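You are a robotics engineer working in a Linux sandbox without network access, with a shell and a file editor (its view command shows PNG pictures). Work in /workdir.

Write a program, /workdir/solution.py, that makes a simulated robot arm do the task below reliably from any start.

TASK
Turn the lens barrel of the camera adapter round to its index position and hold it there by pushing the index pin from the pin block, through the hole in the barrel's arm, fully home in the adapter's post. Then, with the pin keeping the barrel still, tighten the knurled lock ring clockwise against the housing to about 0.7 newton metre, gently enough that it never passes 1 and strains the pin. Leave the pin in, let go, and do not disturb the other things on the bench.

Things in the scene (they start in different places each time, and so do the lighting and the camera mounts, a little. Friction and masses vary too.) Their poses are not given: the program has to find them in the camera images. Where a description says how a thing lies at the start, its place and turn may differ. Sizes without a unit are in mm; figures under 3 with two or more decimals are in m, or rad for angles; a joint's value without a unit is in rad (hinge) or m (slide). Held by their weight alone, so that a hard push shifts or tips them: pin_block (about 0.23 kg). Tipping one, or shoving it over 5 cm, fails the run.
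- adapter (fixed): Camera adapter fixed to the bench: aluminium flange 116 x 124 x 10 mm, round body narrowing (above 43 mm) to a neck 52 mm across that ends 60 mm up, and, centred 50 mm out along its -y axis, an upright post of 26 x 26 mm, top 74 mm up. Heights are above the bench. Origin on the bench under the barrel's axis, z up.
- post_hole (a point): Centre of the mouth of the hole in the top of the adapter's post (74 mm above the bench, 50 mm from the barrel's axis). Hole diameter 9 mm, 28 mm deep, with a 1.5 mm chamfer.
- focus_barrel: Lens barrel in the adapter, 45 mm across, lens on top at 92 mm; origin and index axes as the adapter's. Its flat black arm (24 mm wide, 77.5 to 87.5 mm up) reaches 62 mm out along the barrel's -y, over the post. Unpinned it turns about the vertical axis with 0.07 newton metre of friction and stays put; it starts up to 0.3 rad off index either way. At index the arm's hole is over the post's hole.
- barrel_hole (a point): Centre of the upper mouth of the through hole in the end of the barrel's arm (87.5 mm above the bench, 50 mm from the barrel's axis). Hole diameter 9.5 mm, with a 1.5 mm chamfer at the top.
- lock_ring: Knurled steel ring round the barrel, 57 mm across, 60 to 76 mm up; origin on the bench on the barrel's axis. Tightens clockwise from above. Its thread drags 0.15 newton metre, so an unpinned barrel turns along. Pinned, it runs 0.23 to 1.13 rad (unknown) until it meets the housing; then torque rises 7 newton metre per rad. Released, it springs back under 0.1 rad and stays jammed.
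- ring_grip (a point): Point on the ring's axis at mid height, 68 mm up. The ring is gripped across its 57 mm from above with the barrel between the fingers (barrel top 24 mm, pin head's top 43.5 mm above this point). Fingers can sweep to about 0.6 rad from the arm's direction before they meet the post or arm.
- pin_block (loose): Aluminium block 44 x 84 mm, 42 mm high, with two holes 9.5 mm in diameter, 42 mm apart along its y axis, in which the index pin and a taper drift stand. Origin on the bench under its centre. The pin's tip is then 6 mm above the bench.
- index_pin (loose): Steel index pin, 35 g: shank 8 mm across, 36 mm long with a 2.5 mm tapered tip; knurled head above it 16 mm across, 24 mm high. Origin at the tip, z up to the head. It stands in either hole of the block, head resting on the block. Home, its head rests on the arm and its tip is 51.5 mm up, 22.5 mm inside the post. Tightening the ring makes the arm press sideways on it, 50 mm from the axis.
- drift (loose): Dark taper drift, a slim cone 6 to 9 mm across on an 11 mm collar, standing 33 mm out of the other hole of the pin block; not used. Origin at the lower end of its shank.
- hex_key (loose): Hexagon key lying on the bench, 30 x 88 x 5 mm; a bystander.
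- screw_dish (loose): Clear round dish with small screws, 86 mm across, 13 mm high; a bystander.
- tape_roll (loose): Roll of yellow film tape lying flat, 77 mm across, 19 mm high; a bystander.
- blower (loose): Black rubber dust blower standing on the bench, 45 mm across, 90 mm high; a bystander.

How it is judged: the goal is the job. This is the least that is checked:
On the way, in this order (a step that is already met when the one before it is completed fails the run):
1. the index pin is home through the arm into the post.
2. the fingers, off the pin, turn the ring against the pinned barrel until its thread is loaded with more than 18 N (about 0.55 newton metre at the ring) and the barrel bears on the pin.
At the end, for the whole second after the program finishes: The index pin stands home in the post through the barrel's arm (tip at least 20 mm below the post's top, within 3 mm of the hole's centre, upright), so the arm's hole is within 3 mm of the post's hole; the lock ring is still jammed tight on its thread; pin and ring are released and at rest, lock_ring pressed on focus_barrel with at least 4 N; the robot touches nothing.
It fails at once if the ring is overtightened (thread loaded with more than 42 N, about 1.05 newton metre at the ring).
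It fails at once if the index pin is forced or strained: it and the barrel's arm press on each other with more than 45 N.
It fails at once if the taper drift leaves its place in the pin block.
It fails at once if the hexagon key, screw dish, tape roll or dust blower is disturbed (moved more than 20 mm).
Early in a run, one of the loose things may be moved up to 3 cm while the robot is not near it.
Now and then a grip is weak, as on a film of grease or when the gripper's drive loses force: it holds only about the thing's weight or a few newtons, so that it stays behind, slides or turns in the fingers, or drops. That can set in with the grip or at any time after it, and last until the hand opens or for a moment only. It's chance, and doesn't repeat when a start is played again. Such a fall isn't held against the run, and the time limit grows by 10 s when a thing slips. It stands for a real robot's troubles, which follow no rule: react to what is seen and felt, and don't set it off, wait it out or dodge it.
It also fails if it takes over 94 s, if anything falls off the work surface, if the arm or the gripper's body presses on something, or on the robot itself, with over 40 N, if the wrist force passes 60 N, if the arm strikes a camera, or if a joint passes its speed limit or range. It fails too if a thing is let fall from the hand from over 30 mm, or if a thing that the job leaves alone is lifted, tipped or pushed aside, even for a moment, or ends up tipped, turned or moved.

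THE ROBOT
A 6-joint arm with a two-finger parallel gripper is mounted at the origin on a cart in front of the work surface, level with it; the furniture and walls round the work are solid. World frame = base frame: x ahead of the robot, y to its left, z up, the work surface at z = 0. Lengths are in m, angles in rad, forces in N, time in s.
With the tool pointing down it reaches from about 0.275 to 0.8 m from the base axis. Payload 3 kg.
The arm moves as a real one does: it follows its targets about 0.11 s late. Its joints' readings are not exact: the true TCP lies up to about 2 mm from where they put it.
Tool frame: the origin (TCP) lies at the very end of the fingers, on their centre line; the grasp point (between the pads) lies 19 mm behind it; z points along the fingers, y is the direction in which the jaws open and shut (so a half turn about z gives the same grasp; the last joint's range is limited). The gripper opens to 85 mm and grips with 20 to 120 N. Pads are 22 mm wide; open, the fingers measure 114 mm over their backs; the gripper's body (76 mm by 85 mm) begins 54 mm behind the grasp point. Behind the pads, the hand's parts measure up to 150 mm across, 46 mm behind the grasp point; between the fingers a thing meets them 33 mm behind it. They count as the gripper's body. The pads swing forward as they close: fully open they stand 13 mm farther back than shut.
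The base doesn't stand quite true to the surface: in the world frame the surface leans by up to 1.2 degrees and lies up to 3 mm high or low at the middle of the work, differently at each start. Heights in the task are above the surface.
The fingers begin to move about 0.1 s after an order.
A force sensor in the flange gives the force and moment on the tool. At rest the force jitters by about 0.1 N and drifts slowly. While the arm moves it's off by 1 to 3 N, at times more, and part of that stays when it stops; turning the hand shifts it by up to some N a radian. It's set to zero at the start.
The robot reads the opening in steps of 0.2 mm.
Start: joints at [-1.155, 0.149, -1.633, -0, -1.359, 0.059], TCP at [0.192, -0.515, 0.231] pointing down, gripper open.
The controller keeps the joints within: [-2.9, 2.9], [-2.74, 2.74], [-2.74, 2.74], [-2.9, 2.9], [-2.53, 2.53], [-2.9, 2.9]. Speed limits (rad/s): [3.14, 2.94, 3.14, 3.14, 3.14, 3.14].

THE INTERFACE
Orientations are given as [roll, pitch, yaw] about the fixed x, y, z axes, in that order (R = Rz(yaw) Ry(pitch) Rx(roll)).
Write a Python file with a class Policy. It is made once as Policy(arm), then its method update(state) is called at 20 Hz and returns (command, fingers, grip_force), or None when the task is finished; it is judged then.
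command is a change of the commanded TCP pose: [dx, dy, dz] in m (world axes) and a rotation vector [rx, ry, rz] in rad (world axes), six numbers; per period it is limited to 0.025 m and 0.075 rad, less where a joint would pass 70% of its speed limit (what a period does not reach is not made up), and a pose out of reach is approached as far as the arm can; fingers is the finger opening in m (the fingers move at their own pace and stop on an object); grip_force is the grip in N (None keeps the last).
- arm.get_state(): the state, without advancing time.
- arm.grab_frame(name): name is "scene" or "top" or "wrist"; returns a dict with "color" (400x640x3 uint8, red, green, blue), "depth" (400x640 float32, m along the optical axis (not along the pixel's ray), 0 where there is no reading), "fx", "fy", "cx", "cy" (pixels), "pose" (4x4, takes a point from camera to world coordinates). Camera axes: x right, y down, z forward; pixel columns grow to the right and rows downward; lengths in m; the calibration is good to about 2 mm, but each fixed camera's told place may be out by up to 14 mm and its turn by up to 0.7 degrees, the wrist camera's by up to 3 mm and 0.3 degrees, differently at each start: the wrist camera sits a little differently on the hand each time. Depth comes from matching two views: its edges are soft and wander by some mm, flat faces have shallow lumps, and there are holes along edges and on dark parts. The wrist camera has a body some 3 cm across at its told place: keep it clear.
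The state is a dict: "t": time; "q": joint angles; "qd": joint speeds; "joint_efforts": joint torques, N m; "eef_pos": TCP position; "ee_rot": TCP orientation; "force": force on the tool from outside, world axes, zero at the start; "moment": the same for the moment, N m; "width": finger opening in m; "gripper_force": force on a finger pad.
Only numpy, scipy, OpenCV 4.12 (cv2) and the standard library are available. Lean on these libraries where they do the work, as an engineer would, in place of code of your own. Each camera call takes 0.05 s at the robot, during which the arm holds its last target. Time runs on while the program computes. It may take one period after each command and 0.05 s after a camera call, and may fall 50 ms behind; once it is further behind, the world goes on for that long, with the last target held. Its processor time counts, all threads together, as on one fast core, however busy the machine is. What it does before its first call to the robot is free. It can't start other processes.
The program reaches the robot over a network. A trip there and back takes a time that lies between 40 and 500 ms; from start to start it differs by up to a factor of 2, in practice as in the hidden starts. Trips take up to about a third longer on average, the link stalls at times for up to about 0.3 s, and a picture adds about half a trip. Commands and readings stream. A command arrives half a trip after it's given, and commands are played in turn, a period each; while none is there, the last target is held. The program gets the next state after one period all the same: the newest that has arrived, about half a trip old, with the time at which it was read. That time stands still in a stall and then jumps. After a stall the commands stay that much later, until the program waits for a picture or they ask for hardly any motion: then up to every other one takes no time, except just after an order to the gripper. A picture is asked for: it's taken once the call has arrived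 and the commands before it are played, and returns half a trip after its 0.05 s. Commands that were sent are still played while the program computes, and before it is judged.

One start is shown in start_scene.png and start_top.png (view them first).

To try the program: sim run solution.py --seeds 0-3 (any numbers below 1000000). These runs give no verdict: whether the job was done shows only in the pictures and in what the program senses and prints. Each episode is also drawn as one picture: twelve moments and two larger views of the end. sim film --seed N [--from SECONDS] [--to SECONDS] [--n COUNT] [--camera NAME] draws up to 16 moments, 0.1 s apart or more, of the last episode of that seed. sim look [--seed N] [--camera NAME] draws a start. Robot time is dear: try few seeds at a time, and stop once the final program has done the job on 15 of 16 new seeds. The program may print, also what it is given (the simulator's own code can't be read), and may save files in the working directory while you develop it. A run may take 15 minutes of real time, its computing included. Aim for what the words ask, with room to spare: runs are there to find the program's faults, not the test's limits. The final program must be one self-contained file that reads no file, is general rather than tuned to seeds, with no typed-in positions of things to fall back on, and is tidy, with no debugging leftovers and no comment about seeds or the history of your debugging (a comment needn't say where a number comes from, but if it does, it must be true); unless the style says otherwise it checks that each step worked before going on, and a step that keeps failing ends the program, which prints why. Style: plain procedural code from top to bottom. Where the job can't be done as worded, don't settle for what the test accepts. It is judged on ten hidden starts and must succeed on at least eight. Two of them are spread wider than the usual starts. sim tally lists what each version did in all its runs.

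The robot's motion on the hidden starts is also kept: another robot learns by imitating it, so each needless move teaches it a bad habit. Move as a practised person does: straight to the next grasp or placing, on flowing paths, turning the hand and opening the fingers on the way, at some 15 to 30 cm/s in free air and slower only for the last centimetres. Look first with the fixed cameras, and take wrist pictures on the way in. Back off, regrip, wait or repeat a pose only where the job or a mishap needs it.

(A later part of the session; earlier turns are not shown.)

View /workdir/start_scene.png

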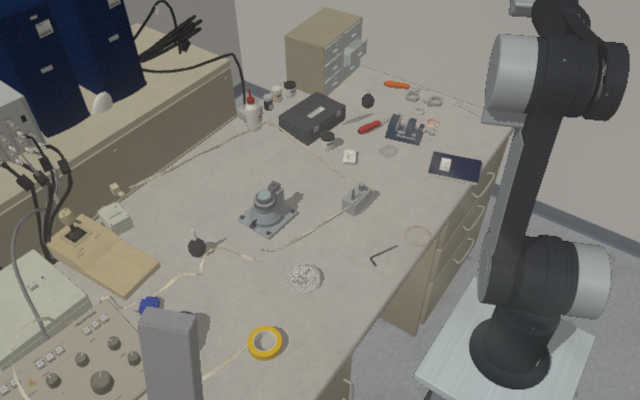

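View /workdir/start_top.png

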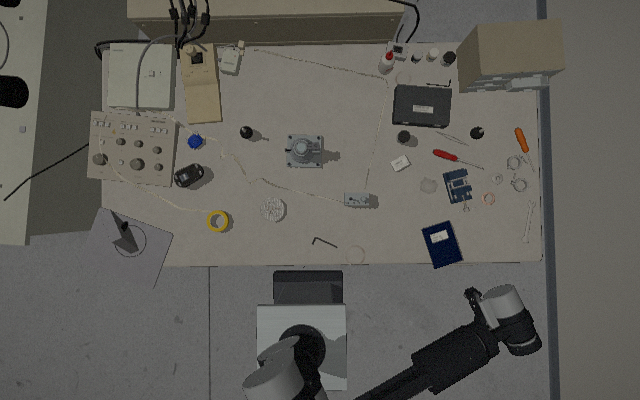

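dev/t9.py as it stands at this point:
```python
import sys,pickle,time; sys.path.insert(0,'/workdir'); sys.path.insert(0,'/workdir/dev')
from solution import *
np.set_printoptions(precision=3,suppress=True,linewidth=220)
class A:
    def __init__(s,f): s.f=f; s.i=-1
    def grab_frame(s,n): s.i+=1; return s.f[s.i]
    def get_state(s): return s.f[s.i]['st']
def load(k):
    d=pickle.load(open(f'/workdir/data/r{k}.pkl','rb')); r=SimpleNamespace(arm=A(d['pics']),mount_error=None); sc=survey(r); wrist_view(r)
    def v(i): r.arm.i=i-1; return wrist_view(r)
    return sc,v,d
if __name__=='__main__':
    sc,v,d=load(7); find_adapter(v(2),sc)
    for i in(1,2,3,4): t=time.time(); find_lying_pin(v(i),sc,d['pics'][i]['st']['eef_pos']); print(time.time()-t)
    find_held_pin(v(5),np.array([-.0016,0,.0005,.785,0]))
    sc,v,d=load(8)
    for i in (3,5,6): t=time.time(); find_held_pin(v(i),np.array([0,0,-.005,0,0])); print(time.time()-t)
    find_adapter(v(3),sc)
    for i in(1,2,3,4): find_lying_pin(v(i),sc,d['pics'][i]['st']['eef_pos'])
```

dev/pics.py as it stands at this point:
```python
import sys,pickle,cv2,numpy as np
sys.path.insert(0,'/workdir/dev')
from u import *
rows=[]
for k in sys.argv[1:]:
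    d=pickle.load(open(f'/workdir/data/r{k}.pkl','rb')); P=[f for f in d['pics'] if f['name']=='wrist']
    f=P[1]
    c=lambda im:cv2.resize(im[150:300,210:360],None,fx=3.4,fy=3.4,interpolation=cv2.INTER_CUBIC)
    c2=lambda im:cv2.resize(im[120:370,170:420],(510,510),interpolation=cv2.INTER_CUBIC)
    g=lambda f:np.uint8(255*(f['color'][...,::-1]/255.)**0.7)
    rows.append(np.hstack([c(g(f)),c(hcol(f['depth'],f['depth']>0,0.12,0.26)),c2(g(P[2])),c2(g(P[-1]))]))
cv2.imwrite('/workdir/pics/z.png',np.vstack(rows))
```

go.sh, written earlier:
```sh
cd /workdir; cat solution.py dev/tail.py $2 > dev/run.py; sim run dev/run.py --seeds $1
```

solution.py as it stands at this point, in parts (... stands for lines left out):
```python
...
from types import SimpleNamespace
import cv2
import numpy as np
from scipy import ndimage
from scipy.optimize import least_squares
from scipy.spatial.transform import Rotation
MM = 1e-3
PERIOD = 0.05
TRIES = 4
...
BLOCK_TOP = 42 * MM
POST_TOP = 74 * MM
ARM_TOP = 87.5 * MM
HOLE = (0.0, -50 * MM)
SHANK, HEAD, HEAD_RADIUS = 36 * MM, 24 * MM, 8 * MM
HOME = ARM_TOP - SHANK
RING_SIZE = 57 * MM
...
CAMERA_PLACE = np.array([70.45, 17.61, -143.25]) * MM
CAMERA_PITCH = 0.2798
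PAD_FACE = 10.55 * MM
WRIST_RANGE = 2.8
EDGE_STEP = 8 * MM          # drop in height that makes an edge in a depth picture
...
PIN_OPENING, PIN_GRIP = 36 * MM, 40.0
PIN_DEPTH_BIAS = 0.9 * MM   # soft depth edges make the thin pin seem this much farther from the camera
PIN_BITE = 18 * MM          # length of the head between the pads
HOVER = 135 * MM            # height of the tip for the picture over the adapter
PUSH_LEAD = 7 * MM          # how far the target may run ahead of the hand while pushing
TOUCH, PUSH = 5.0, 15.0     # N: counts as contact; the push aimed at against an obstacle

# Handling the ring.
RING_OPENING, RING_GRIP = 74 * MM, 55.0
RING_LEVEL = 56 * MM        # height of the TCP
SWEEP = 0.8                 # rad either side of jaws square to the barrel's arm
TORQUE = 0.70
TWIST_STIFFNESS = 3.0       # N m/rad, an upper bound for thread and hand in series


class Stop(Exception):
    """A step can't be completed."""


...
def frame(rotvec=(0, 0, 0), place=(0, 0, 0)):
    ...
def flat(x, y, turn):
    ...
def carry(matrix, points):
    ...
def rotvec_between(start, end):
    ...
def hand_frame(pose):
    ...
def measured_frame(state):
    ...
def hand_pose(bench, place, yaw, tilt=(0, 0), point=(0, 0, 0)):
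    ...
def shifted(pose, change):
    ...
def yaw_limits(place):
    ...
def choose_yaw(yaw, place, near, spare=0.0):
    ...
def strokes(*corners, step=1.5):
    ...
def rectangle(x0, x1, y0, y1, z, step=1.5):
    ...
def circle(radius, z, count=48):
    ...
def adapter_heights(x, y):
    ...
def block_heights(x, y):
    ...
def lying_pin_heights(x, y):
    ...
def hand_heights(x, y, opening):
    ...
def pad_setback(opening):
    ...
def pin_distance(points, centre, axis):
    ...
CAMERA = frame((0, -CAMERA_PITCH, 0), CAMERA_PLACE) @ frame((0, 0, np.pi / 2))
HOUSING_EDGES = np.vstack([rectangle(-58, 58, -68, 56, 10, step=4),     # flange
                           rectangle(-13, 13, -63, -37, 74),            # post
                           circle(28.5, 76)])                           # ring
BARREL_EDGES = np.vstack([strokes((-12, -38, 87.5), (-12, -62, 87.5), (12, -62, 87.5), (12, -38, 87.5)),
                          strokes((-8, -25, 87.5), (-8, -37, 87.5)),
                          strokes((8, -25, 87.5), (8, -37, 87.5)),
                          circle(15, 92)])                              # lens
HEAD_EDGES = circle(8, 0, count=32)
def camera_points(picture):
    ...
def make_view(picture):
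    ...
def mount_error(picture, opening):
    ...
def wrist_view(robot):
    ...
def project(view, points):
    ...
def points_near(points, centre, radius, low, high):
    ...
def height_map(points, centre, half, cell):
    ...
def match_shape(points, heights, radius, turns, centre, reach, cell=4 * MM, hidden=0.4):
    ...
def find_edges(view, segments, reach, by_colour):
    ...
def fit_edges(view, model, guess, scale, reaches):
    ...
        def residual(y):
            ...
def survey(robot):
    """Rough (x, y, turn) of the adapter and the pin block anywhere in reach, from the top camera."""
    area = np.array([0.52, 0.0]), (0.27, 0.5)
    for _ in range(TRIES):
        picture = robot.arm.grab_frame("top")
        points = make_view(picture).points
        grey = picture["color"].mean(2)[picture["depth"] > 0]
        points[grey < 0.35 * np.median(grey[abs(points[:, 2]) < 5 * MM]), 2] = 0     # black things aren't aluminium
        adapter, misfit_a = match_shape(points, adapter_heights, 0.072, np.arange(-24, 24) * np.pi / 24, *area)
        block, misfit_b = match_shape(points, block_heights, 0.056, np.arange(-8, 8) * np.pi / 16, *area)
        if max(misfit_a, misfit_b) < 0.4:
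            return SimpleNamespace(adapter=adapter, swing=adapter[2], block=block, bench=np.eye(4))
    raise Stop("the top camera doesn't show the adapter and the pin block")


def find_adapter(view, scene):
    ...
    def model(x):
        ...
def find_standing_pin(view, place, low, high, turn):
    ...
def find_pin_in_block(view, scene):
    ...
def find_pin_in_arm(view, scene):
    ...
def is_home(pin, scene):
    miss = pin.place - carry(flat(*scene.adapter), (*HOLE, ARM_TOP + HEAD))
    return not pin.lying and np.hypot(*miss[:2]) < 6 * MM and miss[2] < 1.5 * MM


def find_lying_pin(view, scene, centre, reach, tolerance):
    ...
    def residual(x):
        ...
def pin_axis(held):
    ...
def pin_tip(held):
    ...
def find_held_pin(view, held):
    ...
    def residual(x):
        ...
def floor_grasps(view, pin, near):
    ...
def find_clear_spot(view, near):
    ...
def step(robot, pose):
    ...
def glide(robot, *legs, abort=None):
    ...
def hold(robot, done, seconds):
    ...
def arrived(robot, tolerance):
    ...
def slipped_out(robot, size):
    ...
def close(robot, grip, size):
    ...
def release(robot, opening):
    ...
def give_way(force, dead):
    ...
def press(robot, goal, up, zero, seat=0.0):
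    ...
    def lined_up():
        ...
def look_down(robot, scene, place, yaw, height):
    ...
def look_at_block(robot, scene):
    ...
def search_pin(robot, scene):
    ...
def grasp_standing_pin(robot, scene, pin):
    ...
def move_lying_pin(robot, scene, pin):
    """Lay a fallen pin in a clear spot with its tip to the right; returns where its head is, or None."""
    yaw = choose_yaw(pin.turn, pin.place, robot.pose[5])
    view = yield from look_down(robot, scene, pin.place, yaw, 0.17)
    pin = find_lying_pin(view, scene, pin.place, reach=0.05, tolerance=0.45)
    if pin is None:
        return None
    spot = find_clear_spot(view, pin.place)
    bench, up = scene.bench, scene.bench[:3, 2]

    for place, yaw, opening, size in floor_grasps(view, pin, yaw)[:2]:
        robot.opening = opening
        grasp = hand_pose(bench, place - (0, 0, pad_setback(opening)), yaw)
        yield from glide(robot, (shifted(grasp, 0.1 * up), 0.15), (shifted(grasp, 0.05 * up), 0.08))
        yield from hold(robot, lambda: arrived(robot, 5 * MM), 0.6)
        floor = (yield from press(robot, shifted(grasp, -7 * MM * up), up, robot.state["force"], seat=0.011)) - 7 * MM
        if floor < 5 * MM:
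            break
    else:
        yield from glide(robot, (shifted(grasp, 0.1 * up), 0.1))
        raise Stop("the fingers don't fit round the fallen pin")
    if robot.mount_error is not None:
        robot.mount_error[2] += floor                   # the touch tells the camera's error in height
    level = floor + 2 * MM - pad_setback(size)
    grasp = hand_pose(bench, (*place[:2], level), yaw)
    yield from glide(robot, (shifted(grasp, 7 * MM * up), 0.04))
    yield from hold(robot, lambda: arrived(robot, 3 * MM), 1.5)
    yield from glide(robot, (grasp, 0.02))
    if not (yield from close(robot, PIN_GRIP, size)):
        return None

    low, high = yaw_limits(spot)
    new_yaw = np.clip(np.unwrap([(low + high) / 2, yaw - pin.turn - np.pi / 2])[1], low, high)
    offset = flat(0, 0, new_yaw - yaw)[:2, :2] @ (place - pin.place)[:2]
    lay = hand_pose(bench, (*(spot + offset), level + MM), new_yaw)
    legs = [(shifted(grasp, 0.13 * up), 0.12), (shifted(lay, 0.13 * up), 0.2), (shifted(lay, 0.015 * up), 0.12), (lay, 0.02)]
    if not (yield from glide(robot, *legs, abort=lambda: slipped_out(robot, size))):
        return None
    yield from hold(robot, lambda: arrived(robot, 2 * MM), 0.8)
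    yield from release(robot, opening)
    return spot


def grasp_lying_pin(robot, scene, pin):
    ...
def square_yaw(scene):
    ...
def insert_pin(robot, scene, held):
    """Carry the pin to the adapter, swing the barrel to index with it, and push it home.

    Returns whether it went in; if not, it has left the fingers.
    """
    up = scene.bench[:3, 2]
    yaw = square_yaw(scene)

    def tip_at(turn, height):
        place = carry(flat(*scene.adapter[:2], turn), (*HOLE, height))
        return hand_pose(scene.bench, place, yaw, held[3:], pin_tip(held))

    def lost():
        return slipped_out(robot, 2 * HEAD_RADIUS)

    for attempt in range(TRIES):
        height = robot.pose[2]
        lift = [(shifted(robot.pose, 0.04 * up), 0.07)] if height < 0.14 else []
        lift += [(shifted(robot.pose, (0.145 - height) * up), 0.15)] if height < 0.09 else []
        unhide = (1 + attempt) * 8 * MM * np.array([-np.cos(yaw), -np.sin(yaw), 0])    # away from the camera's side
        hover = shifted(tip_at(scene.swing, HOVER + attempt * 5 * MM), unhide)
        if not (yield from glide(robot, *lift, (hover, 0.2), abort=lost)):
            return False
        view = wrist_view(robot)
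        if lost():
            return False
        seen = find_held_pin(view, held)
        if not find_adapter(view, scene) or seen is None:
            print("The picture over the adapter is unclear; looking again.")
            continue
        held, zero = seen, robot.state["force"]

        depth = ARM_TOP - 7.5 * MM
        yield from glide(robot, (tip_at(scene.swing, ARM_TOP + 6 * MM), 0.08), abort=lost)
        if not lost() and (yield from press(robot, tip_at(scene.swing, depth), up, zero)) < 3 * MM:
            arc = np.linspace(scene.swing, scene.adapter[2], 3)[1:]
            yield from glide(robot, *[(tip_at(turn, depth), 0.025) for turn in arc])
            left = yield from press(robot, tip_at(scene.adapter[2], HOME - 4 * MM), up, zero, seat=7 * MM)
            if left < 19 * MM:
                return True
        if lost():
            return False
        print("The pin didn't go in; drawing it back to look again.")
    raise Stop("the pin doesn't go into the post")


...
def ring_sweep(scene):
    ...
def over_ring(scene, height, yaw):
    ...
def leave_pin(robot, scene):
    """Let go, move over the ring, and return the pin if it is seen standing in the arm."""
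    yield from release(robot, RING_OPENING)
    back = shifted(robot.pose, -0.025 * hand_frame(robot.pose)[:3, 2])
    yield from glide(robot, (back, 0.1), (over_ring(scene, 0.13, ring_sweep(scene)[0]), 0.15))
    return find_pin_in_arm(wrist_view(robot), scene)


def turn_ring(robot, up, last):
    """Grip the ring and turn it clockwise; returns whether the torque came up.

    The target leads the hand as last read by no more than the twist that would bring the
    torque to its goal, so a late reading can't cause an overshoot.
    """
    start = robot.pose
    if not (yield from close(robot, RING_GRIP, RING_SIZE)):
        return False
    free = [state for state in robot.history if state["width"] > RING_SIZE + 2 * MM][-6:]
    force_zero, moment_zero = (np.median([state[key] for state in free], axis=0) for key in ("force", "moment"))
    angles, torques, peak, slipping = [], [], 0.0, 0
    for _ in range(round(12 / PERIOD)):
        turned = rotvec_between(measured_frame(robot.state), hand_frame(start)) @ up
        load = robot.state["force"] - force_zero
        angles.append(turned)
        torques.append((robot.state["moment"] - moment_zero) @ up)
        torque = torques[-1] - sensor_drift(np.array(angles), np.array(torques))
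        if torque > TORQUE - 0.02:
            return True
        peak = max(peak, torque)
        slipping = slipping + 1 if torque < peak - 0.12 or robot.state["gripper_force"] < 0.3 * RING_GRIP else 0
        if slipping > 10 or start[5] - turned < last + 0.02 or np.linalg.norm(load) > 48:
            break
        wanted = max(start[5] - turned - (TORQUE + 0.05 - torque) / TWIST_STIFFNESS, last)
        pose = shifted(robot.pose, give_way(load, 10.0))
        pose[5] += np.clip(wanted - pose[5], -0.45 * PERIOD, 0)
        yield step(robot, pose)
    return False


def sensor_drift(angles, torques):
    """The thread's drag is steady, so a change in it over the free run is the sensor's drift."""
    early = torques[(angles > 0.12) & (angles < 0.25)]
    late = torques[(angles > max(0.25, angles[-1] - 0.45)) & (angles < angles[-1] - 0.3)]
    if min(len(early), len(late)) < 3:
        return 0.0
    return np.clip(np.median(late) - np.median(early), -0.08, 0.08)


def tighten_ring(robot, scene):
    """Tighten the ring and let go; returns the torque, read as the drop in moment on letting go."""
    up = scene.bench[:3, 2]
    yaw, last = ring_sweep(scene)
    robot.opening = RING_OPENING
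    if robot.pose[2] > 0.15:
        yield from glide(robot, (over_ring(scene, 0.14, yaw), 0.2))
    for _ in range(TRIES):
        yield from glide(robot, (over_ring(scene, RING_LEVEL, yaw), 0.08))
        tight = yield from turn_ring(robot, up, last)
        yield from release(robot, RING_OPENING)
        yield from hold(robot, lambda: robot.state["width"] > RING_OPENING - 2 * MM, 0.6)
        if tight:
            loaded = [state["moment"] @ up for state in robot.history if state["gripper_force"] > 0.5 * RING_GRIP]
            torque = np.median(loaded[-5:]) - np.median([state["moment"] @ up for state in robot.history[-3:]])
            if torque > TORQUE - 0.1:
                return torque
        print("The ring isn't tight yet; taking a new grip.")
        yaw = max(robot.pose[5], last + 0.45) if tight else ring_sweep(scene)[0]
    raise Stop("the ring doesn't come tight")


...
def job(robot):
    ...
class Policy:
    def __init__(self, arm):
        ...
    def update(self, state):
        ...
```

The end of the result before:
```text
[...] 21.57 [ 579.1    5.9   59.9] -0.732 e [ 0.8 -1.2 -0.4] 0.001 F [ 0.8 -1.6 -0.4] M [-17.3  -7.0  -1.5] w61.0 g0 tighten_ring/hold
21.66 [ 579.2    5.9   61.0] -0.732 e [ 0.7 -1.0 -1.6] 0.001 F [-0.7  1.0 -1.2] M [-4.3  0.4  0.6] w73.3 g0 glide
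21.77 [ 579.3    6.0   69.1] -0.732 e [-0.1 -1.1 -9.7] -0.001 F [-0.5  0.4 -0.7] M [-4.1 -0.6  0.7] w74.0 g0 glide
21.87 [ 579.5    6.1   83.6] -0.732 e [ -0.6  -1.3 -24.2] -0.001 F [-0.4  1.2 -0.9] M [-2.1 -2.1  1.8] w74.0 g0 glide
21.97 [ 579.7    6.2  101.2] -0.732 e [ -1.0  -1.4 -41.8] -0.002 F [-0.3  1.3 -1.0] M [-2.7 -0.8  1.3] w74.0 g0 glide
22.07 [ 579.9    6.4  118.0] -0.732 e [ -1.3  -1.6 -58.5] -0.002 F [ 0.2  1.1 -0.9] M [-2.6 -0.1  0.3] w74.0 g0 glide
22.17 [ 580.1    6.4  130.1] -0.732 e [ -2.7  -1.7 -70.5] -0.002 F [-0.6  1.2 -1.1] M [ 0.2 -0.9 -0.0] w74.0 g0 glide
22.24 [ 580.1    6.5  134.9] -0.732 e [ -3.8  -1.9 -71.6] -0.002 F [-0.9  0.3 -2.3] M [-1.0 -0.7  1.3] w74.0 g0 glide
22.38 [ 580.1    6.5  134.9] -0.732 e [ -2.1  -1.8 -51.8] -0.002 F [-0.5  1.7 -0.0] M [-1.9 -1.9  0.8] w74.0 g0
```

```bash
cd /workdir; python3 - <<'E'
s=open('solution.py').read()
def rep(a,b):
    global s
    assert a in s,a
    s=s.replace(a,b)
rep("TWIST_STIFFNESS = 3.0       # N m/rad, an upper bound for thread and hand in series","TWIST_STIFFNESS = 3.9       # N m/rad: thread and hand in series, at their stiffest")
rep("74 * MM, 55.0","74 * MM, 42.0")
rep("def turn_ring(robot, up, last):","def turn_ring(robot, up, last, grip):")
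rep("close(robot, RING_GRIP, RING_SIZE)","close(robot, grip, RING_SIZE)")
rep("< 0.3 * RING_GRIP","< 0.3 * grip")
rep("""    for _ in range(TRIES):
        yield from glide(robot, (over_ring(scene, RING_LEVEL""","""    for attempt in range(TRIES):
        yield from glide(robot, (over_ring(scene, RING_LEVEL""")
rep("turn_ring(robot, up, last)\n","turn_ring(robot, up, last, RING_GRIP + 7 * attempt)\n")
rep("(TORQUE + 0.05 - torque)","(TORQUE + 0.07 - torque)")
rep("""    The target leads the hand as last read by no more than the twist that would bring the
    torque to its goal, so a late reading can't cause an overshoot.""","""    The target leads the hand as last read by no more than the twist that would bring the
    torque just past its goal, so a late reading can't overtighten the ring.""")
rep("0.2), (shifted(lay, 0.015 * up), 0.12), (lay, 0.02)]","0.2),\n            (shifted(lay, 0.015 * up), 0.12), (lay, 0.02)]")
open('solution.py','w').write(s)
E
bash dev/go.sh 100-107 | grep -v -e picture -e printed
```

```text
seed 100: ran (20.64 s, 0.57 s of it while the program computed)
  peaks (forces smoothed over 0.04 s; joint_speed as a share of its limit): {'wrist_N': 20.29, 'joint_speed': 0.35}
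      find_held_pin (array([-0.221,  0.   , 42.612]), array([ 2.348, -0.002, 44.663]))
      find_adapter (True, array([ 0.68 ,  0.015, -0.372]), np.float64(0.092))
      press t=8.8 0.8
      press t=11.7 3.2
      find_adapter (True, array([ 0.679,  0.015, -0.374]), np.float64(0.023))
      is_home (np.True_, array([ 0.165,  0.165, -0.598]), np.float64(0.023))
      find_adapter (True, array([ 0.679,  0.015, -0.369]), np.float64(-0.035))
      is_home (np.True_, array([-2.216,  0.511, -0.185]), np.float64(-0.035))
    Done: the pin is home and the ring was tightened to 0.69 N m.
    saved r16
seed 101: ran (20.44 s, 0.54 s of it while the program computed)
  peaks (forces smoothed over 0.04 s; joint_speed as a share of its limit): {'wrist_N': 26.39, 'joint_speed': 0.37}
      find_held_pin (array([-0.319,  0.   , 42.66 ]), array([ 0.241, -0.254, 42.776]))
      find_adapter (True, array([ 0.617, -0.189,  0.079]), np.float64(0.141))
      press t=7.8 1.0
      press t=11.1 3.4
      find_adapter (True, array([ 0.617, -0.19 ,  0.069]), np.float64(0.02))
      is_home (np.True_, array([ 0.468,  0.378, -0.437]), np.float64(0.02))
      find_adapter (True, array([ 0.617, -0.189,  0.066]), np.float64(-0.025))
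      is_home (np.True_, array([-2.402,  0.334, -0.096]), np.float64(-0.025))
    Done: the pin is home and the ring was tightened to 0.62 N m.
    saved r14
seed 102: ran (21.12 s, 0.57 s of it while the program computed)
  peaks (forces smoothed over 0.04 s; joint_speed as a share of its limit): {'wrist_N': 27.43, 'joint_speed': 0.37}
      find_held_pin (array([-0.264,  0.   , 42.671]), array([-0.035,  0.185, 42.563]))
      find_adapter (True, array([ 0.617, -0.058, -0.162]), np.float64(-0.12))
      press t=9.1 1.1
      press t=12.0 3.8
      find_adapter (True, array([ 0.617, -0.059, -0.173]), np.float64(0.03))
      is_home (np.True_, array([ 0.638, -0.36 , -0.138]), np.float64(0.03))
      find_adapter (True, array([ 0.617, -0.059, -0.16 ]), np.float64(-0.036))
      is_home (np.True_, array([-2.936,  0.64 ,  0.35 ]), np.float64(-0.036))
    Done: the pin is home and the ring was tightened to 0.73 N m.
    saved r13
seed 103: ran (20.72 s, 0.58 s of it while the program computed)
  peaks (forces smoothed over 0.04 s; joint_speed as a share of its limit): {'wrist_N': 17.24, 'joint_speed': 0.37}
      find_held_pin (array([-0.329,  0.   , 42.718]), array([ 0.11 ,  0.004, 42.261]))
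      find_adapter (True, array([0.649, 0.015, 0.285]), np.float64(-0.024))
      press t=9.1 0.9
      press t=11.1 4.7
      find_adapter (True, array([0.649, 0.014, 0.278]), np.float64(0.019))
      is_home (np.True_, array([ 0.367, -0.243,  0.409]), np.float64(0.019))
      find_adapter (True, array([0.649, 0.015, 0.289]), np.float64(-0.036))
      is_home (np.True_, array([-2.887, -0.876,  0.935]), np.float64(-0.036))
    Done: the pin is home and the ring was tightened to 0.69 N m.
    saved r15
seed 104: ran (19.72 s, 0.57 s of it while the program computed)
  peaks (forces smoothed over 0.04 s; joint_speed as a share of its limit): {'wrist_N': 20.13, 'joint_speed': 0.46}
      find_held_pin (array([-0.159,  0.   , 42.606]), array([ 0.014,  0.173, 42.709]))
      find_adapter (True, array([ 0.648, -0.039, -0.309]), np.float64(-0.109))
      press t=7.8 0.8
      press t=10.2 3.8
      find_adapter (True, array([ 0.648, -0.039, -0.306]), np.float64(0.014))
      is_home (np.True_, array([-0.353,  0.208, -0.259]), np.float64(0.014))
      find_adapter (True, array([ 0.648, -0.039, -0.299]), np.float64(-0.035))
      is_home (np.True_, array([-3.078,  1.454, -0.01 ]), np.float64(-0.035))
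    Done: the pin is home and the ring was tightened to 0.70 N m.
    saved r17
seed 105: ran (20.92 s, 0.59 s of it while the program computed)
  peaks (forces smoothed over 0.04 s; joint_speed as a share of its limit): {'wrist_N': 22.54, 'joint_speed': 0.35}
      find_held_pin (array([-0.343,  0.   , 42.671]), array([-0.09 ,  0.115, 42.832]))
      find_adapter (True, array([ 0.587, -0.097,  0.008]), np.float64(0.006))
      press t=8.5 0.9
      press t=10.8 3.4
      find_adapter (True, array([ 0.587, -0.097,  0.007]), np.float64(0.014))
      is_home (np.True_, array([ 0.421, -0.016, -0.554]), np.float64(0.014))
      find_adapter (True, array([ 0.587, -0.097,  0.012]), np.float64(-0.035))
      is_home (np.True_, array([-2.62 , -0.471, -0.147]), np.float64(-0.035))
    Done: the pin is home and the ring was tightened to 0.65 N m.
    saved r18
seed 106: ran (25.0 s, 0.57 s of it while the program computed)
  peaks (forces smoothed over 0.04 s; joint_speed as a share of its limit): {'wrist_N': 27.52, 'joint_speed': 0.36}
      find_held_pin (array([-0.28 ,  0.   , 42.588]), array([ 0.078, -0.039, 42.434]))
      find_adapter (True, array([ 0.678, -0.079, -0.033]), np.float64(-0.101))
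      press t=9.2 1.5
      press t=12.4 4.1
      find_adapter (True, array([ 0.678, -0.079, -0.035]), np.float64(0.025))
      is_home (np.True_, array([ 0.938, -0.312,  0.206]), np.float64(0.025))
      find_adapter (True, array([ 0.677, -0.08 , -0.03 ]), np.float64(-0.032))
      is_home (np.True_, array([-2.474,  0.312,  0.495]), np.float64(-0.032))
    Done: the pin is home and the ring was tightened to 0.78 N m.
    saved r19
seed 107: ran (20.05 s, 0.58 s of it while the program computed)
  peaks (forces smoothed over 0.04 s; joint_speed as a share of its limit): {'wrist_N': 31.0, 'joint_speed': 0.36}
      find_held_pin (array([-0.149,  0.   , 42.269]), array([ 0.529,  0.31 , 42.259]))
      find_adapter (True, array([ 0.661, -0.097,  0.192]), np.float64(-0.266))
      press t=8.5 1.3
      press t=11.2 3.5
      find_adapter (True, array([ 0.662, -0.097,  0.176]), np.float64(0.032))
      is_home (np.True_, array([ 0.731,  0.489, -0.266]), np.float64(0.032))
      find_adapter (True, array([ 0.661, -0.097,  0.183]), np.float64(-0.024))
      is_home (np.True_, array([-2.417, -0.342,  0.105]), np.float64(-0.024))
    Done: the pin is home and the ring was tightened to 0.76 N m.
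    saved r20
8 run
```

```bash
cd /workdir/dev; cat > t13.py <<'E'
from t9 import *
import solution as S
for k in map(int,sys.argv[1:]):
    d=pickle.load(open(f'/workdir/data/r{k}.pkl','rb')); L=d['log']
    i=[j for j,l in enumerate(L) if l[2].endswith('tighten_ring/turn_ring')]
    up=-hand_frame(L[i[0]][1])[:3,2]; M=np.array([l[0]['moment']@up for l in L]); w=np.array([l[0]['width'] for l in L])
    z0=np.median(M[:i[0]][w[:i[0]]>.059][-6:]); e=i[-1]+np.argmax(w[i[-1]:]>.07); z1=np.median(M[e:e+6])
    A=np.array([rotvec_between(measured_frame(L[j][0]),hand_frame(L[i[0]-1][1]))@up for j in i]); T=M[i]-z0
    print(k,'drift true %.3f est %.3f'%(z1-z0,sensor_drift(A,T)),'stop raw %.3f'%T[-1],'max true %.3f'%(np.convolve(M,np.ones(3)/3,'same')[i[0]:e].max()-z1),'turn %.2f in %.1fs'%(A[-1],len(i)/20),np.array([np.median(T[abs(A-a)<.04]) for a in np.arange(.05,A[-1],.1)]).round(2))
    g=[(round(l[0]['t'],1),round(l[0]['gripper_force']),round(l[0]['width']*1000,1)) for l in L if l[2].startswith('insert_pin') and l[0]['gripper_force']<30]
    if g: print('    weak',g)
E
python3 t13.py 13 14 15 16 17 18 19 20; python3 pics.py 16 14
```

View /workdir/pics/z.png

```text
13 drift true -0.001 est 0.000 stop raw 0.668 max true 0.722 turn 0.59 in 2.2s [0.12 0.21 0.2  0.21 0.38 0.61]
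14 drift true 0.112 est 0.035 stop raw 0.680 max true 0.627 turn 0.81 in 2.8s [0.16 0.23 0.26 0.24 0.29 0.3  0.36 0.55]
15 drift true 0.039 est 0.024 stop raw 0.686 max true 0.702 turn 1.07 in 3.2s [0.14 0.23 0.21 0.23 0.24 0.24 0.24 0.23 0.26 0.46 0.65]
16 drift true 0.010 est 0.000 stop raw 0.664 max true 0.698 turn 0.53 in 2.2s [0.13 0.22 0.21 0.28 0.54]
    weak [(4.8, 5, 15.6), (4.8, 4, 15.6), (4.9, 4, 15.6), (4.9, 4, 15.8), (5.0, 4, 15.8), (5.0, 3, 15.8)]
17 drift true 0.020 est 0.011 stop raw 0.689 max true 0.692 turn 1.12 in 3.3s [0.17 0.22 0.22 0.23 0.23 0.23 0.23 0.23 0.24 0.34 0.57]
18 drift true 0.134 est 0.062 stop raw 0.723 max true 0.661 turn 1.06 in 3.5s [0.12 0.24 0.23 0.26 0.24 0.29 0.3  0.31 0.31 0.56 0.71]
19 drift true -0.091 est -0.019 stop raw 0.650 max true 0.792 turn 1.43 in 5.5s [0.07 0.19 0.16 0.17 0.19 0.16 0.17 0.18 0.14 0.13 0.15 0.13 0.28 0.49]
20 drift true 0.050 est -0.000 stop raw 0.658 max true 0.694 turn 0.81 in 2.6s [0.08 0.2  0.22 0.21 0.19 0.23 0.34 0.58]
```

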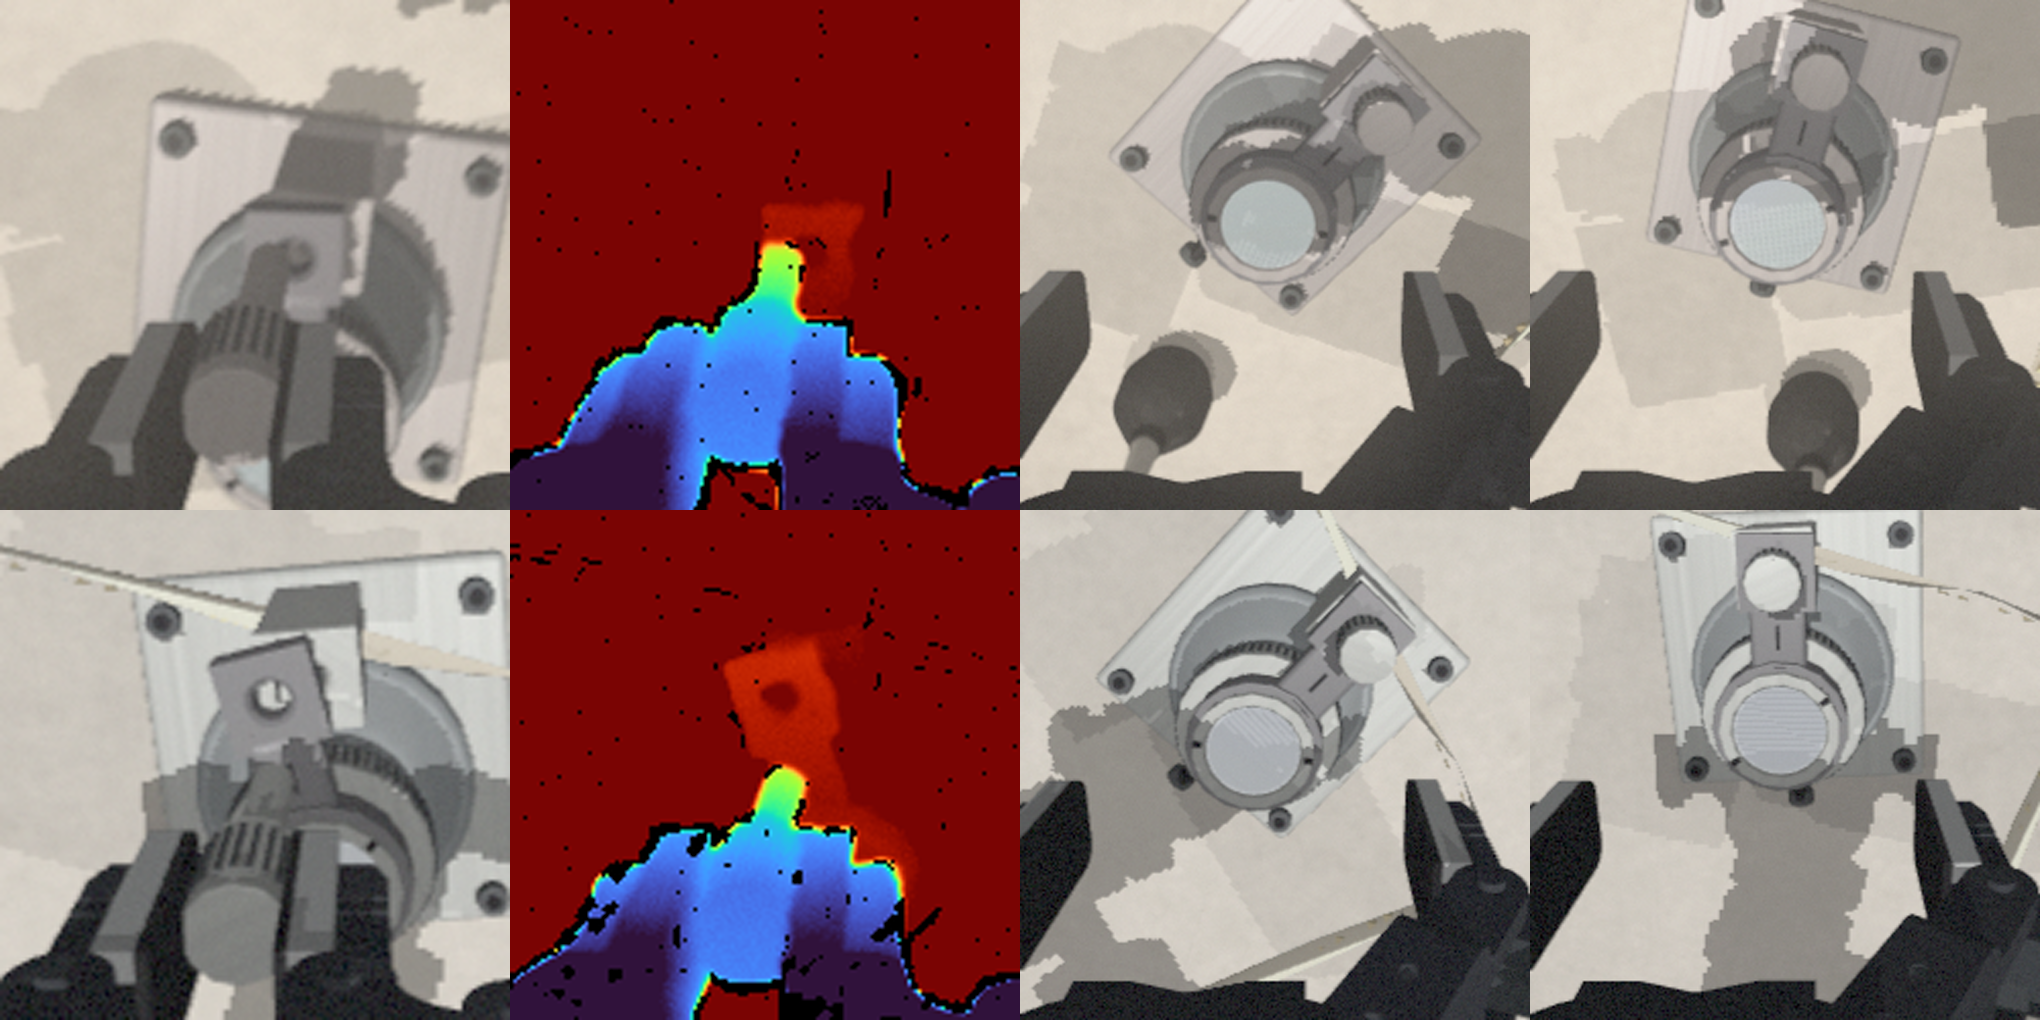

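```bash
cd /workdir; python3 - <<'E'
s=open('solution.py').read()
def rep(a,b):
    global s
    assert a in s,a
    s=s.replace(a,b)
def repl(a,b,new):
    global s
    i=s.index(a); j=s.index(b,i); s=s[:i]+new+s[j:]
repl('def sensor_drift','def tighten_ring','''def sensor_drift(angles, torques):
    """The thread's drag is steady, so its slope over the free run is the sensor's drift with the turn."""
    free = (angles > 0.14) & (angles < angles[-1] - 0.3)
    if free.sum() < 3:
        return 0.0
    spread = angles[free] - angles[free].mean()
    slope = spread @ torques[free] / (spread @ spread + 0.05)       # damped, as a short run says little
    return np.clip(slope * angles[-1], -0.12, 0.12)


''')
rep("""lambda: robot.state["width"] > RING_OPENING - 2 * MM, 0.6)""","""lambda: robot.history[-4]["width"] > RING_OPENING - 2 * MM, 0.8)""")
rep("miss[2] < 1.5 * MM","miss[2] < 1.8 * MM")
open('solution.py','w').write(s)
E
(cd dev; python3 t13.py 2 3 4 5 6 10 11 13 14 15 16 17 18 19 20 | cut -c1-80); sed -n '/^# -* motion/,$p' solution.py
```

```text
2 drift true -0.004 est 0.017 stop raw 0.686 max true 0.713 turn 0.74 in 2.2s [0
    weak [(3.9, 28, 14.7), (3.9, 27, 14.7), (4.0, 27, 14.7), (4.0, 27, 14.7), (4
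3 drift true -0.048 est -0.048 stop raw 0.630 max true 0.713 turn 0.70 in 2.6s [
    weak [(4.3, 28, 14.7), (4.4, 27, 14.7), (4.4, 27, 14.7), (4.5, 27, 14.7), (4
4 drift true 0.011 est -0.003 stop raw 0.675 max true 0.703 turn 0.71 in 2.4s [0
    weak [(4.4, 27, 14.5), (4.4, 27, 14.5), (4.5, 27, 14.5), (4.5, 27, 14.5), (4
5 drift true 0.011 est -0.020 stop raw 0.650 max true 0.687 turn 1.07 in 3.4s [0
    weak [(4.7, 27, 14.7), (4.7, 28, 14.7), (4.8, 27, 14.7), (4.8, 27, 14.7), (4
6 drift true -0.013 est 0.009 stop raw 0.682 max true 0.724 turn 1.13 in 3.0s [0
    weak [(4.2, 27, 14.7), (4.2, 27, 14.7), (4.3, 27, 14.7), (4.3, 27, 14.7), (4
10 drift true -0.004 est -0.003 stop raw 0.673 max true 0.720 turn 1.13 in 3.0s 
    weak [(5.8, 0, 18.8), (5.8, 0, 21.0), (5.9, 0, 21.0), (5.9, 0, 21.0)]
11 drift true -0.008 est -0.012 stop raw 0.639 max true 0.668 turn 0.90 in 2.9s 
    weak [(6.0, 0, 17.5), (6.0, 0, 21.0), (6.0, 0, 21.0), (6.1, 0, 21.0)]
13 drift true -0.001 est -0.017 stop raw 0.668 max true 0.722 turn 0.59 in 2.2s 
14 drift true 0.112 est 0.102 stop raw 0.680 max true 0.627 turn 0.81 in 2.8s [0
15 drift true 0.039 est 0.034 stop raw 0.686 max true 0.702 turn 1.07 in 3.2s [0
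16 drift true 0.010 est -0.025 stop raw 0.664 max true 0.698 turn 0.53 in 2.2s [
    weak [(4.8, 5, 15.6), (4.8, 4, 15.6), (4.9, 4, 15.6), (4.9, 4, 15.8), (5.0, 
17 drift true 0.020 est 0.021 stop raw 0.689 max true 0.692 turn 1.12 in 3.3s [0
18 drift true 0.134 est 0.120 stop raw 0.723 max true 0.661 turn 1.06 in 3.5s [0
19 drift true -0.091 est -0.062 stop raw 0.650 max true 0.792 turn 1.43 in 5.5s 
20 drift true 0.050 est -0.009 stop raw 0.658 max true 0.694 turn 0.81 in 2.6s [
# ------------------------------------------------------------------ motion

def step(robot, pose):
    """One period's command, which takes the target to `pose`."""
    command = np.r_[pose[:3] - robot.pose[:3], rotvec_between(hand_frame(robot.pose), hand_frame(pose))]
    robot.pose = pose
    return command, robot.opening, robot.grip


def glide(robot, *legs, abort=None):
    """Follow legs of (pose, mean speed), overlapped to round the corners; False if `abort()` cut in."""
    start = here = robot.pose
    moves, end, last = [], 0.0, 0.0
    for goal, speed in legs:
        change = goal - here
        distance, turn = np.linalg.norm(change[:3]), 1.5 * np.linalg.norm(change[3:5]) + abs(change[5])
        duration = max(distance / speed, 2.4 * np.sqrt(distance), turn / 0.85, 0.2)
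        begin = end - 0.4 * min(duration, last)
        moves.append((begin, duration, change))
        here, end, last = goal, begin + duration, duration
    t = np.arange(1, np.ceil(end / PERIOD) + 1) * PERIOD
    for offset in sum(np.outer(1 - np.cos(np.pi * np.clip((t - b) / d, 0, 1)), c / 2) for b, d, c in moves):
        if abort and abort():
            return False
        yield step(robot, start + offset)
    return True


def hold(robot, done, seconds):
    """Keep the target until `done()`; returns whether it came about in time."""
    for _ in range(round(seconds / PERIOD)):
        if done():
            return True
        yield step(robot, robot.pose)
    return False


def arrived(robot, tolerance):
    return np.linalg.norm(robot.state["eef_pos"] - robot.pose[:3]) < tolerance


def slipped_out(robot, size):
    return robot.state["width"] < size - 5 * MM


def close(robot, grip, size):
    """Close on a thing `size` across; returns whether it is firmly between the pads."""
    robot.opening, robot.grip = 0.0, grip
    yield from hold(robot, lambda: robot.state["width"] < size + 2 * MM, 2.0)
    yield from hold(robot, lambda: robot.state["gripper_force"] > 0.6 * grip or slipped_out(robot, size), 0.6)
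    return robot.state["gripper_force"] > 0.6 * grip and abs(robot.state["width"] - size) < 4 * MM


def release(robot, opening):
    clear = min(robot.state["width"] + 3 * MM, opening - MM)
    robot.opening = opening
    if not (yield from hold(robot, lambda: robot.state["width"] > clear, 2.5)):
        raise Stop("the fingers don't open")


def give_way(force, dead):
    """One period's shift of the target along a force, for the part of it beyond `dead`."""
    return (force - np.clip(force, -dead, dead)) * 0.25 * MM * PERIOD


def press(robot, goal, up, zero, seat=0.0):
    """Push down to `goal` by feel, and return how far above it the hand stopped.

    The target never runs far ahead of the hand as last read, which bounds the force whatever
    the link's delay. Contact within `seat` of the goal ends the push; elsewhere the hand gives
    way sideways, and stops only if it gets no further.
    """
    def lined_up():
        return np.linalg.norm(np.cross(robot.state["eef_pos"] - goal[:3], up)) < 2 * MM

    yield from hold(robot, lined_up, 0.8)
    level, aside, trail = (robot.pose - goal)[:3] @ up, np.zeros(3), []
    for _ in range(round(12 / PERIOD)):
        left = (robot.state["eef_pos"] - goal[:3]) @ up
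        load = robot.state["force"] - zero
        push = load @ up
        trail.append(left)
        stuck = len(trail) > 15 and trail[-15] - left < 0.3 * MM
        if left < 1.5 * MM or (push > TOUCH and (left < seat or stuck)):
            break
        wanted = max(left - PUSH_LEAD * (1 - max(push - 2, 0) / PUSH), 0)
        speed = 0.008 if level < seat - 3 * MM else 0.03
        level += np.clip(wanted - level, -speed * PERIOD, 0.06 * PERIOD if push > TOUCH else 0)
        aside = np.clip(aside + give_way(load - push * up, 3.0), -3 * MM, 3 * MM)
        yield step(robot, shifted(goal, aside + level * up))
    if push > TOUCH:
        yield step(robot, shifted(goal, aside + left * up))
    return left


def look_down(robot, scene, place, yaw, height):
    """Go over `place`, rising first if need be, and take a wrist picture."""
    goal = hand_pose(scene.bench, (*place[:2], height), yaw)
    legs = [(shifted(robot.pose, (0, 0, 0.14 - robot.pose[2])), 0.15)] if robot.pose[2] < 0.13 else []
    yield from glide(robot, *legs, (goal, 0.22))
    return wrist_view(robot)


# ----------------------------------------------------------------- the pin

def look_at_block(robot, scene):
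    """The pin as it stands in the block, or None. A second look allows for a block that has moved."""
    robot.opening = PIN_OPENING
    for height in (0.155, 0.19):
        yaw = choose_yaw(scene.block[2] + np.pi / 2, scene.block, robot.pose[5])
        view = yield from look_down(robot, scene, scene.block, yaw, height)
        pin = find_pin_in_block(view, scene)
        if pin:
            return pin
    return None


def search_pin(robot, scene):
    """Find the pin after it has left the fingers: first where that happened, then further afield."""
    places = [robot.state["eef_pos"], scene.block, scene.adapter, scene.adapter + (0, 0.15, 0)]
    yield from release(robot, max(robot.opening, PIN_OPENING))
    for place in places:
        yaw = np.clip(robot.pose[5], *yaw_limits(place))
        view = yield from look_down(robot, scene, place, yaw, 0.2)
        pin = (find_pin_in_block(view, scene) or find_pin_in_arm(view, scene)
               or find_lying_pin(view, scene, place, reach=0.25, tolerance=0.25))
        if pin:
            return pin
    raise Stop("the pin can't be found standing in a hole or lying on the bench")


def grasp_standing_pin(robot, scene, pin):
    """Take the pin by its head; returns how it is held, or None."""
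    yaw = choose_yaw(pin.turn + np.pi / 2, pin.place, robot.pose[5])
    grasp = hand_pose(scene.bench, pin.place - (0, 0, PIN_BITE), yaw)
    above = shifted(grasp, (PIN_BITE + 12 * MM) * scene.bench[:3, 2])
    robot.opening = PIN_OPENING
    far = np.hypot(*(above - robot.pose)[:2]) > 0.07
    across = [(shifted(above, (0, 0, 0.16 - above[2])), 0.2)] if far else []
    yield from glide(robot, *across, (above, 0.15), (grasp, 0.05))
    if not (yield from close(robot, PIN_GRIP, 2 * HEAD_RADIUS)):
        return None
    centre = carry(np.linalg.inv(measured_frame(robot.state)) @ scene.bench, pin.place - (0, 0, HEAD / 2))
    return np.array([centre[0], 0, centre[2], 0, 0])


def move_lying_pin(robot, scene, pin):
    """Lay a fallen pin in a clear spot with its tip to the right; returns where its head is, or None."""
    yaw = choose_yaw(pin.turn, pin.place, robot.pose[5])
    view = yield from look_down(robot, scene, pin.place, yaw, 0.17)
    pin = find_lying_pin(view, scene, pin.place, reach=0.05, tolerance=0.45)
    if pin is None:
        return None
    spot = find_clear_spot(view, pin.place)
    bench, up = scene.bench, scene.bench[:3, 2]

    for place, yaw, opening, size in floor_grasps(view, pin, yaw)[:2]:
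        robot.opening = opening
        grasp = hand_pose(bench, place - (0, 0, pad_setback(opening)), yaw)
        yield from glide(robot, (shifted(grasp, 0.1 * up), 0.15), (shifted(grasp, 0.05 * up), 0.08))
        yield from hold(robot, lambda: arrived(robot, 5 * MM), 0.6)
        floor = (yield from press(robot, shifted(grasp, -7 * MM * up), up, robot.state["force"], seat=0.011)) - 7 * MM
        if floor < 5 * MM:
            break
    else:
        yield from glide(robot, (shifted(grasp, 0.1 * up), 0.1))
        raise Stop("the fingers don't fit round the fallen pin")
    if robot.mount_error is not None:
        robot.mount_error[2] += floor                   # the touch tells the camera's error in height
    level = floor + 2 * MM - pad_setback(size)
    grasp = hand_pose(bench, (*place[:2], level), yaw)
    yield from glide(robot, (shifted(grasp, 7 * MM * up), 0.04))
    yield from hold(robot, lambda: arrived(robot, 3 * MM), 1.5)
    yield from glide(robot, (grasp, 0.02))
    if not (yield from close(robot, PIN_GRIP, size)):
        return None

    low, high = yaw_limits(spot)
    new_yaw = np.clip(np.unwrap([(low + high) / 2, yaw - pin.turn - np.pi / 2])[1], low, high)
    offset = flat(0, 0, new_yaw - yaw)[:2, :2] @ (place - pin.place)[:2]
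    lay = hand_pose(bench, (*(spot + offset), level + MM), new_yaw)
    legs = [(shifted(grasp, 0.13 * up), 0.12), (shifted(lay, 0.13 * up), 0.2),
            (shifted(lay, 0.015 * up), 0.12), (lay, 0.02)]
    if not (yield from glide(robot, *legs, abort=lambda: slipped_out(robot, size))):
        return None
    yield from hold(robot, lambda: arrived(robot, 2 * MM), 0.8)
    yield from release(robot, opening)
    return spot


def grasp_lying_pin(robot, scene, pin):
    """Take a fallen pin with the hand tilted half way; tilted as far the other way it holds it upright.

    Returns how the pin is held, or None.
    """
    spot = yield from move_lying_pin(robot, scene, pin)
    if spot is None:
        return None
    up = scene.bench[:3, 2]
    held = np.array([-1.6 * MM, 0, 0.5 * MM, np.pi / 4, 0])
    yield from glide(robot, (shifted(robot.pose, 0.04 * up), 0.1))
    robot.opening = PIN_OPENING
    yield from glide(robot, (hand_pose(scene.bench, (*spot, 0.06), -np.pi / 2, -held[3:]), 0.1))
    pin = find_lying_pin(wrist_view(robot), scene, spot, reach=0.05, tolerance=0.45)
    if pin is None or np.cos(pin.turn + np.pi / 2) < 0.7:
        return None
    yaw = np.unwrap([-np.pi / 2, pin.turn])[1]
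    grasp = hand_pose(scene.bench, pin.place + (0, 0, MM), yaw, -held[3:], held[:3])
    yield from glide(robot, (shifted(grasp, 0.02 * up), 0.06), (grasp, 0.025))
    yield from hold(robot, lambda: arrived(robot, 1.5 * MM), 0.8)
    return held if (yield from close(robot, PIN_GRIP, 2 * HEAD_RADIUS)) else None


def square_yaw(scene):
    """Jaws square to the barrel's arm, with the camera on the post's side if the last joint allows."""
    outward = np.unwrap([yaw_limits(scene.adapter).mean(), scene.adapter[2] - np.pi / 2])[1]
    return choose_yaw(outward, scene.adapter, outward, spare=0.2)


def insert_pin(robot, scene, held):
    """Carry the pin to the adapter, swing the barrel to index with it, and push it home.

    Returns whether it went in; if not, it has left the fingers.
    """
    up = scene.bench[:3, 2]
    yaw = square_yaw(scene)

    def tip_at(turn, height):
        place = carry(flat(*scene.adapter[:2], turn), (*HOLE, height))
        return hand_pose(scene.bench, place, yaw, held[3:], pin_tip(held))

    def lost():
        return slipped_out(robot, 2 * HEAD_RADIUS)

    for attempt in range(TRIES):
        height = robot.pose[2]
        lift = [(shifted(robot.pose, 0.04 * up), 0.07)] if height < 0.14 else []
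        lift += [(shifted(robot.pose, (0.145 - height) * up), 0.15)] if height < 0.09 else []
        unhide = (1 + attempt) * 8 * MM * np.array([-np.cos(yaw), -np.sin(yaw), 0])    # away from the camera's side
        hover = shifted(tip_at(scene.swing, HOVER + attempt * 5 * MM), unhide)
        if not (yield from glide(robot, *lift, (hover, 0.2), abort=lost)):
            return False
        view = wrist_view(robot)
        if lost():
            return False
        seen = find_held_pin(view, held)
        if not find_adapter(view, scene) or seen is None:
            print("The picture over the adapter is unclear; looking again.")
            continue
        held, zero = seen, robot.state["force"]

        depth = ARM_TOP - 7.5 * MM
        yield from glide(robot, (tip_at(scene.swing, ARM_TOP + 6 * MM), 0.08), abort=lost)
        if not lost() and (yield from press(robot, tip_at(scene.swing, depth), up, zero)) < 3 * MM:
            arc = np.linspace(scene.swing, scene.adapter[2], 3)[1:]
            yield from glide(robot, *[(tip_at(turn, depth), 0.025) for turn in arc])
            left = yield from press(robot, tip_at(scene.adapter[2], HOME - 4 * MM), up, zero, seat=7 * MM)
            if left < 19 * MM:
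                return True
        if lost():
            return False
        print("The pin didn't go in; drawing it back to look again.")
    raise Stop("the pin doesn't go into the post")


# ---------------------------------------------------------------- the ring

def ring_sweep(scene):
    """First and last yaw of a clockwise sweep that keeps the fingers off the post and the arm."""
    return np.clip(square_yaw(scene) + np.array([SWEEP, -SWEEP]), *yaw_limits(scene.adapter))


def over_ring(scene, height, yaw):
    return hand_pose(scene.bench, (*scene.adapter[:2], height), yaw)


def leave_pin(robot, scene):
    """Let go, move over the ring, and return the pin if it is seen standing in the arm."""
    yield from release(robot, RING_OPENING)
    back = shifted(robot.pose, -0.025 * hand_frame(robot.pose)[:3, 2])
    yield from glide(robot, (back, 0.1), (over_ring(scene, 0.13, ring_sweep(scene)[0]), 0.15))
    return find_pin_in_arm(wrist_view(robot), scene)


def turn_ring(robot, up, last, grip):
    """Grip the ring and turn it clockwise; returns whether the torque came up.

    The target leads the hand as last read by no more than the twist that would bring the
    torque just past its goal, so a late reading can't overtighten the ring.
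    """
    start = robot.pose
    if not (yield from close(robot, grip, RING_SIZE)):
        return False
    free = [state for state in robot.history if state["width"] > RING_SIZE + 2 * MM][-6:]
    force_zero, moment_zero = (np.median([state[key] for state in free], axis=0) for key in ("force", "moment"))
    angles, torques, peak, slipping = [], [], 0.0, 0
    for _ in range(round(12 / PERIOD)):
        turned = rotvec_between(measured_frame(robot.state), hand_frame(start)) @ up
        load = robot.state["force"] - force_zero
        angles.append(turned)
        torques.append((robot.state["moment"] - moment_zero) @ up)
        torque = torques[-1] - sensor_drift(np.array(angles), np.array(torques))
        if torque > TORQUE - 0.02:
            return True
        peak = max(peak, torque)
        slipping = slipping + 1 if torque < peak - 0.12 or robot.state["gripper_force"] < 0.3 * grip else 0
        if slipping > 10 or start[5] - turned < last + 0.02 or np.linalg.norm(load) > 48:
            break
        wanted = max(start[5] - turned - (TORQUE + 0.07 - torque) / TWIST_STIFFNESS, last)
        pose = shifted(robot.pose, give_way(load, 10.0))
        pose[5] += np.clip(wanted - pose[5], -0.45 * PERIOD, 0)
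        yield step(robot, pose)
    return False


def sensor_drift(angles, torques):
    """The thread's drag is steady, so its slope over the free run is the sensor's drift with the turn."""
    free = (angles > 0.14) & (angles < angles[-1] - 0.3)
    if free.sum() < 3:
        return 0.0
    spread = angles[free] - angles[free].mean()
    slope = spread @ torques[free] / (spread @ spread + 0.05)       # damped, as a short run says little
    return np.clip(slope * angles[-1], -0.12, 0.12)


def tighten_ring(robot, scene):
    """Tighten the ring and let go; returns the torque, read as the drop in moment on letting go."""
    up = scene.bench[:3, 2]
    yaw, last = ring_sweep(scene)
    robot.opening = RING_OPENING
    if robot.pose[2] > 0.15:
        yield from glide(robot, (over_ring(scene, 0.14, yaw), 0.2))
    for attempt in range(TRIES):
        yield from glide(robot, (over_ring(scene, RING_LEVEL, yaw), 0.08))
        tight = yield from turn_ring(robot, up, last, RING_GRIP + 7 * attempt)
        yield from release(robot, RING_OPENING)
        yield from hold(robot, lambda: robot.history[-4]["width"] > RING_OPENING - 2 * MM, 0.8)
        if tight:
            loaded = [state["moment"] @ up for state in robot.history if state["gripper_force"] > 0.5 * RING_GRIP]
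            torque = np.median(loaded[-5:]) - np.median([state["moment"] @ up for state in robot.history[-3:]])
            if torque > TORQUE - 0.1:
                return torque
        print("The ring isn't tight yet; taking a new grip.")
        yaw = max(robot.pose[5], last + 0.45) if tight else ring_sweep(scene)[0]
    raise Stop("the ring doesn't come tight")


# ----------------------------------------------------------------- the job

def job(robot):
    scene = survey(robot)
    pin = (yield from look_at_block(robot, scene)) or (yield from search_pin(robot, scene))

    for _ in range(TRIES):
        held = yield from (grasp_lying_pin if pin.lying else grasp_standing_pin)(robot, scene, pin)
        inserted = held is not None and (yield from insert_pin(robot, scene, held))
        pin = (yield from leave_pin(robot, scene)) if inserted else None
        pin = pin or (yield from search_pin(robot, scene))
        if is_home(pin, scene):
            break
        print("The pin isn't home; fetching it again.")
    else:
        raise Stop("the pin keeps slipping")

    torque = yield from tighten_ring(robot, scene)

    yield from glide(robot, (shifted(robot.pose, 0.075 * scene.bench[:3, 2]), 0.12))
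    pin = find_pin_in_arm(wrist_view(robot), scene)
    if not (pin and is_home(pin, scene)):
        raise Stop("the pin isn't seen home after the tightening")
    print(f"Done: the pin is home and the ring was tightened to {torque:.2f} N m.")


class Policy:
    def __init__(self, arm):
        state = arm.get_state()
        self.robot = SimpleNamespace(arm=arm, state=state, history=[], mount_error=None,
                                     pose=np.r_[state["eef_pos"], 0, 0, state["ee_rot"][2]],
                                     opening=state["width"], grip=PIN_GRIP)
        self.steps = job(self.robot)

    def update(self, state):
        self.robot.state = state
        self.robot.history.append(state)
        try:
            return next(self.steps, None)
        except Stop as reason:
            print(f"Stopped: {reason}.")
            return None
```

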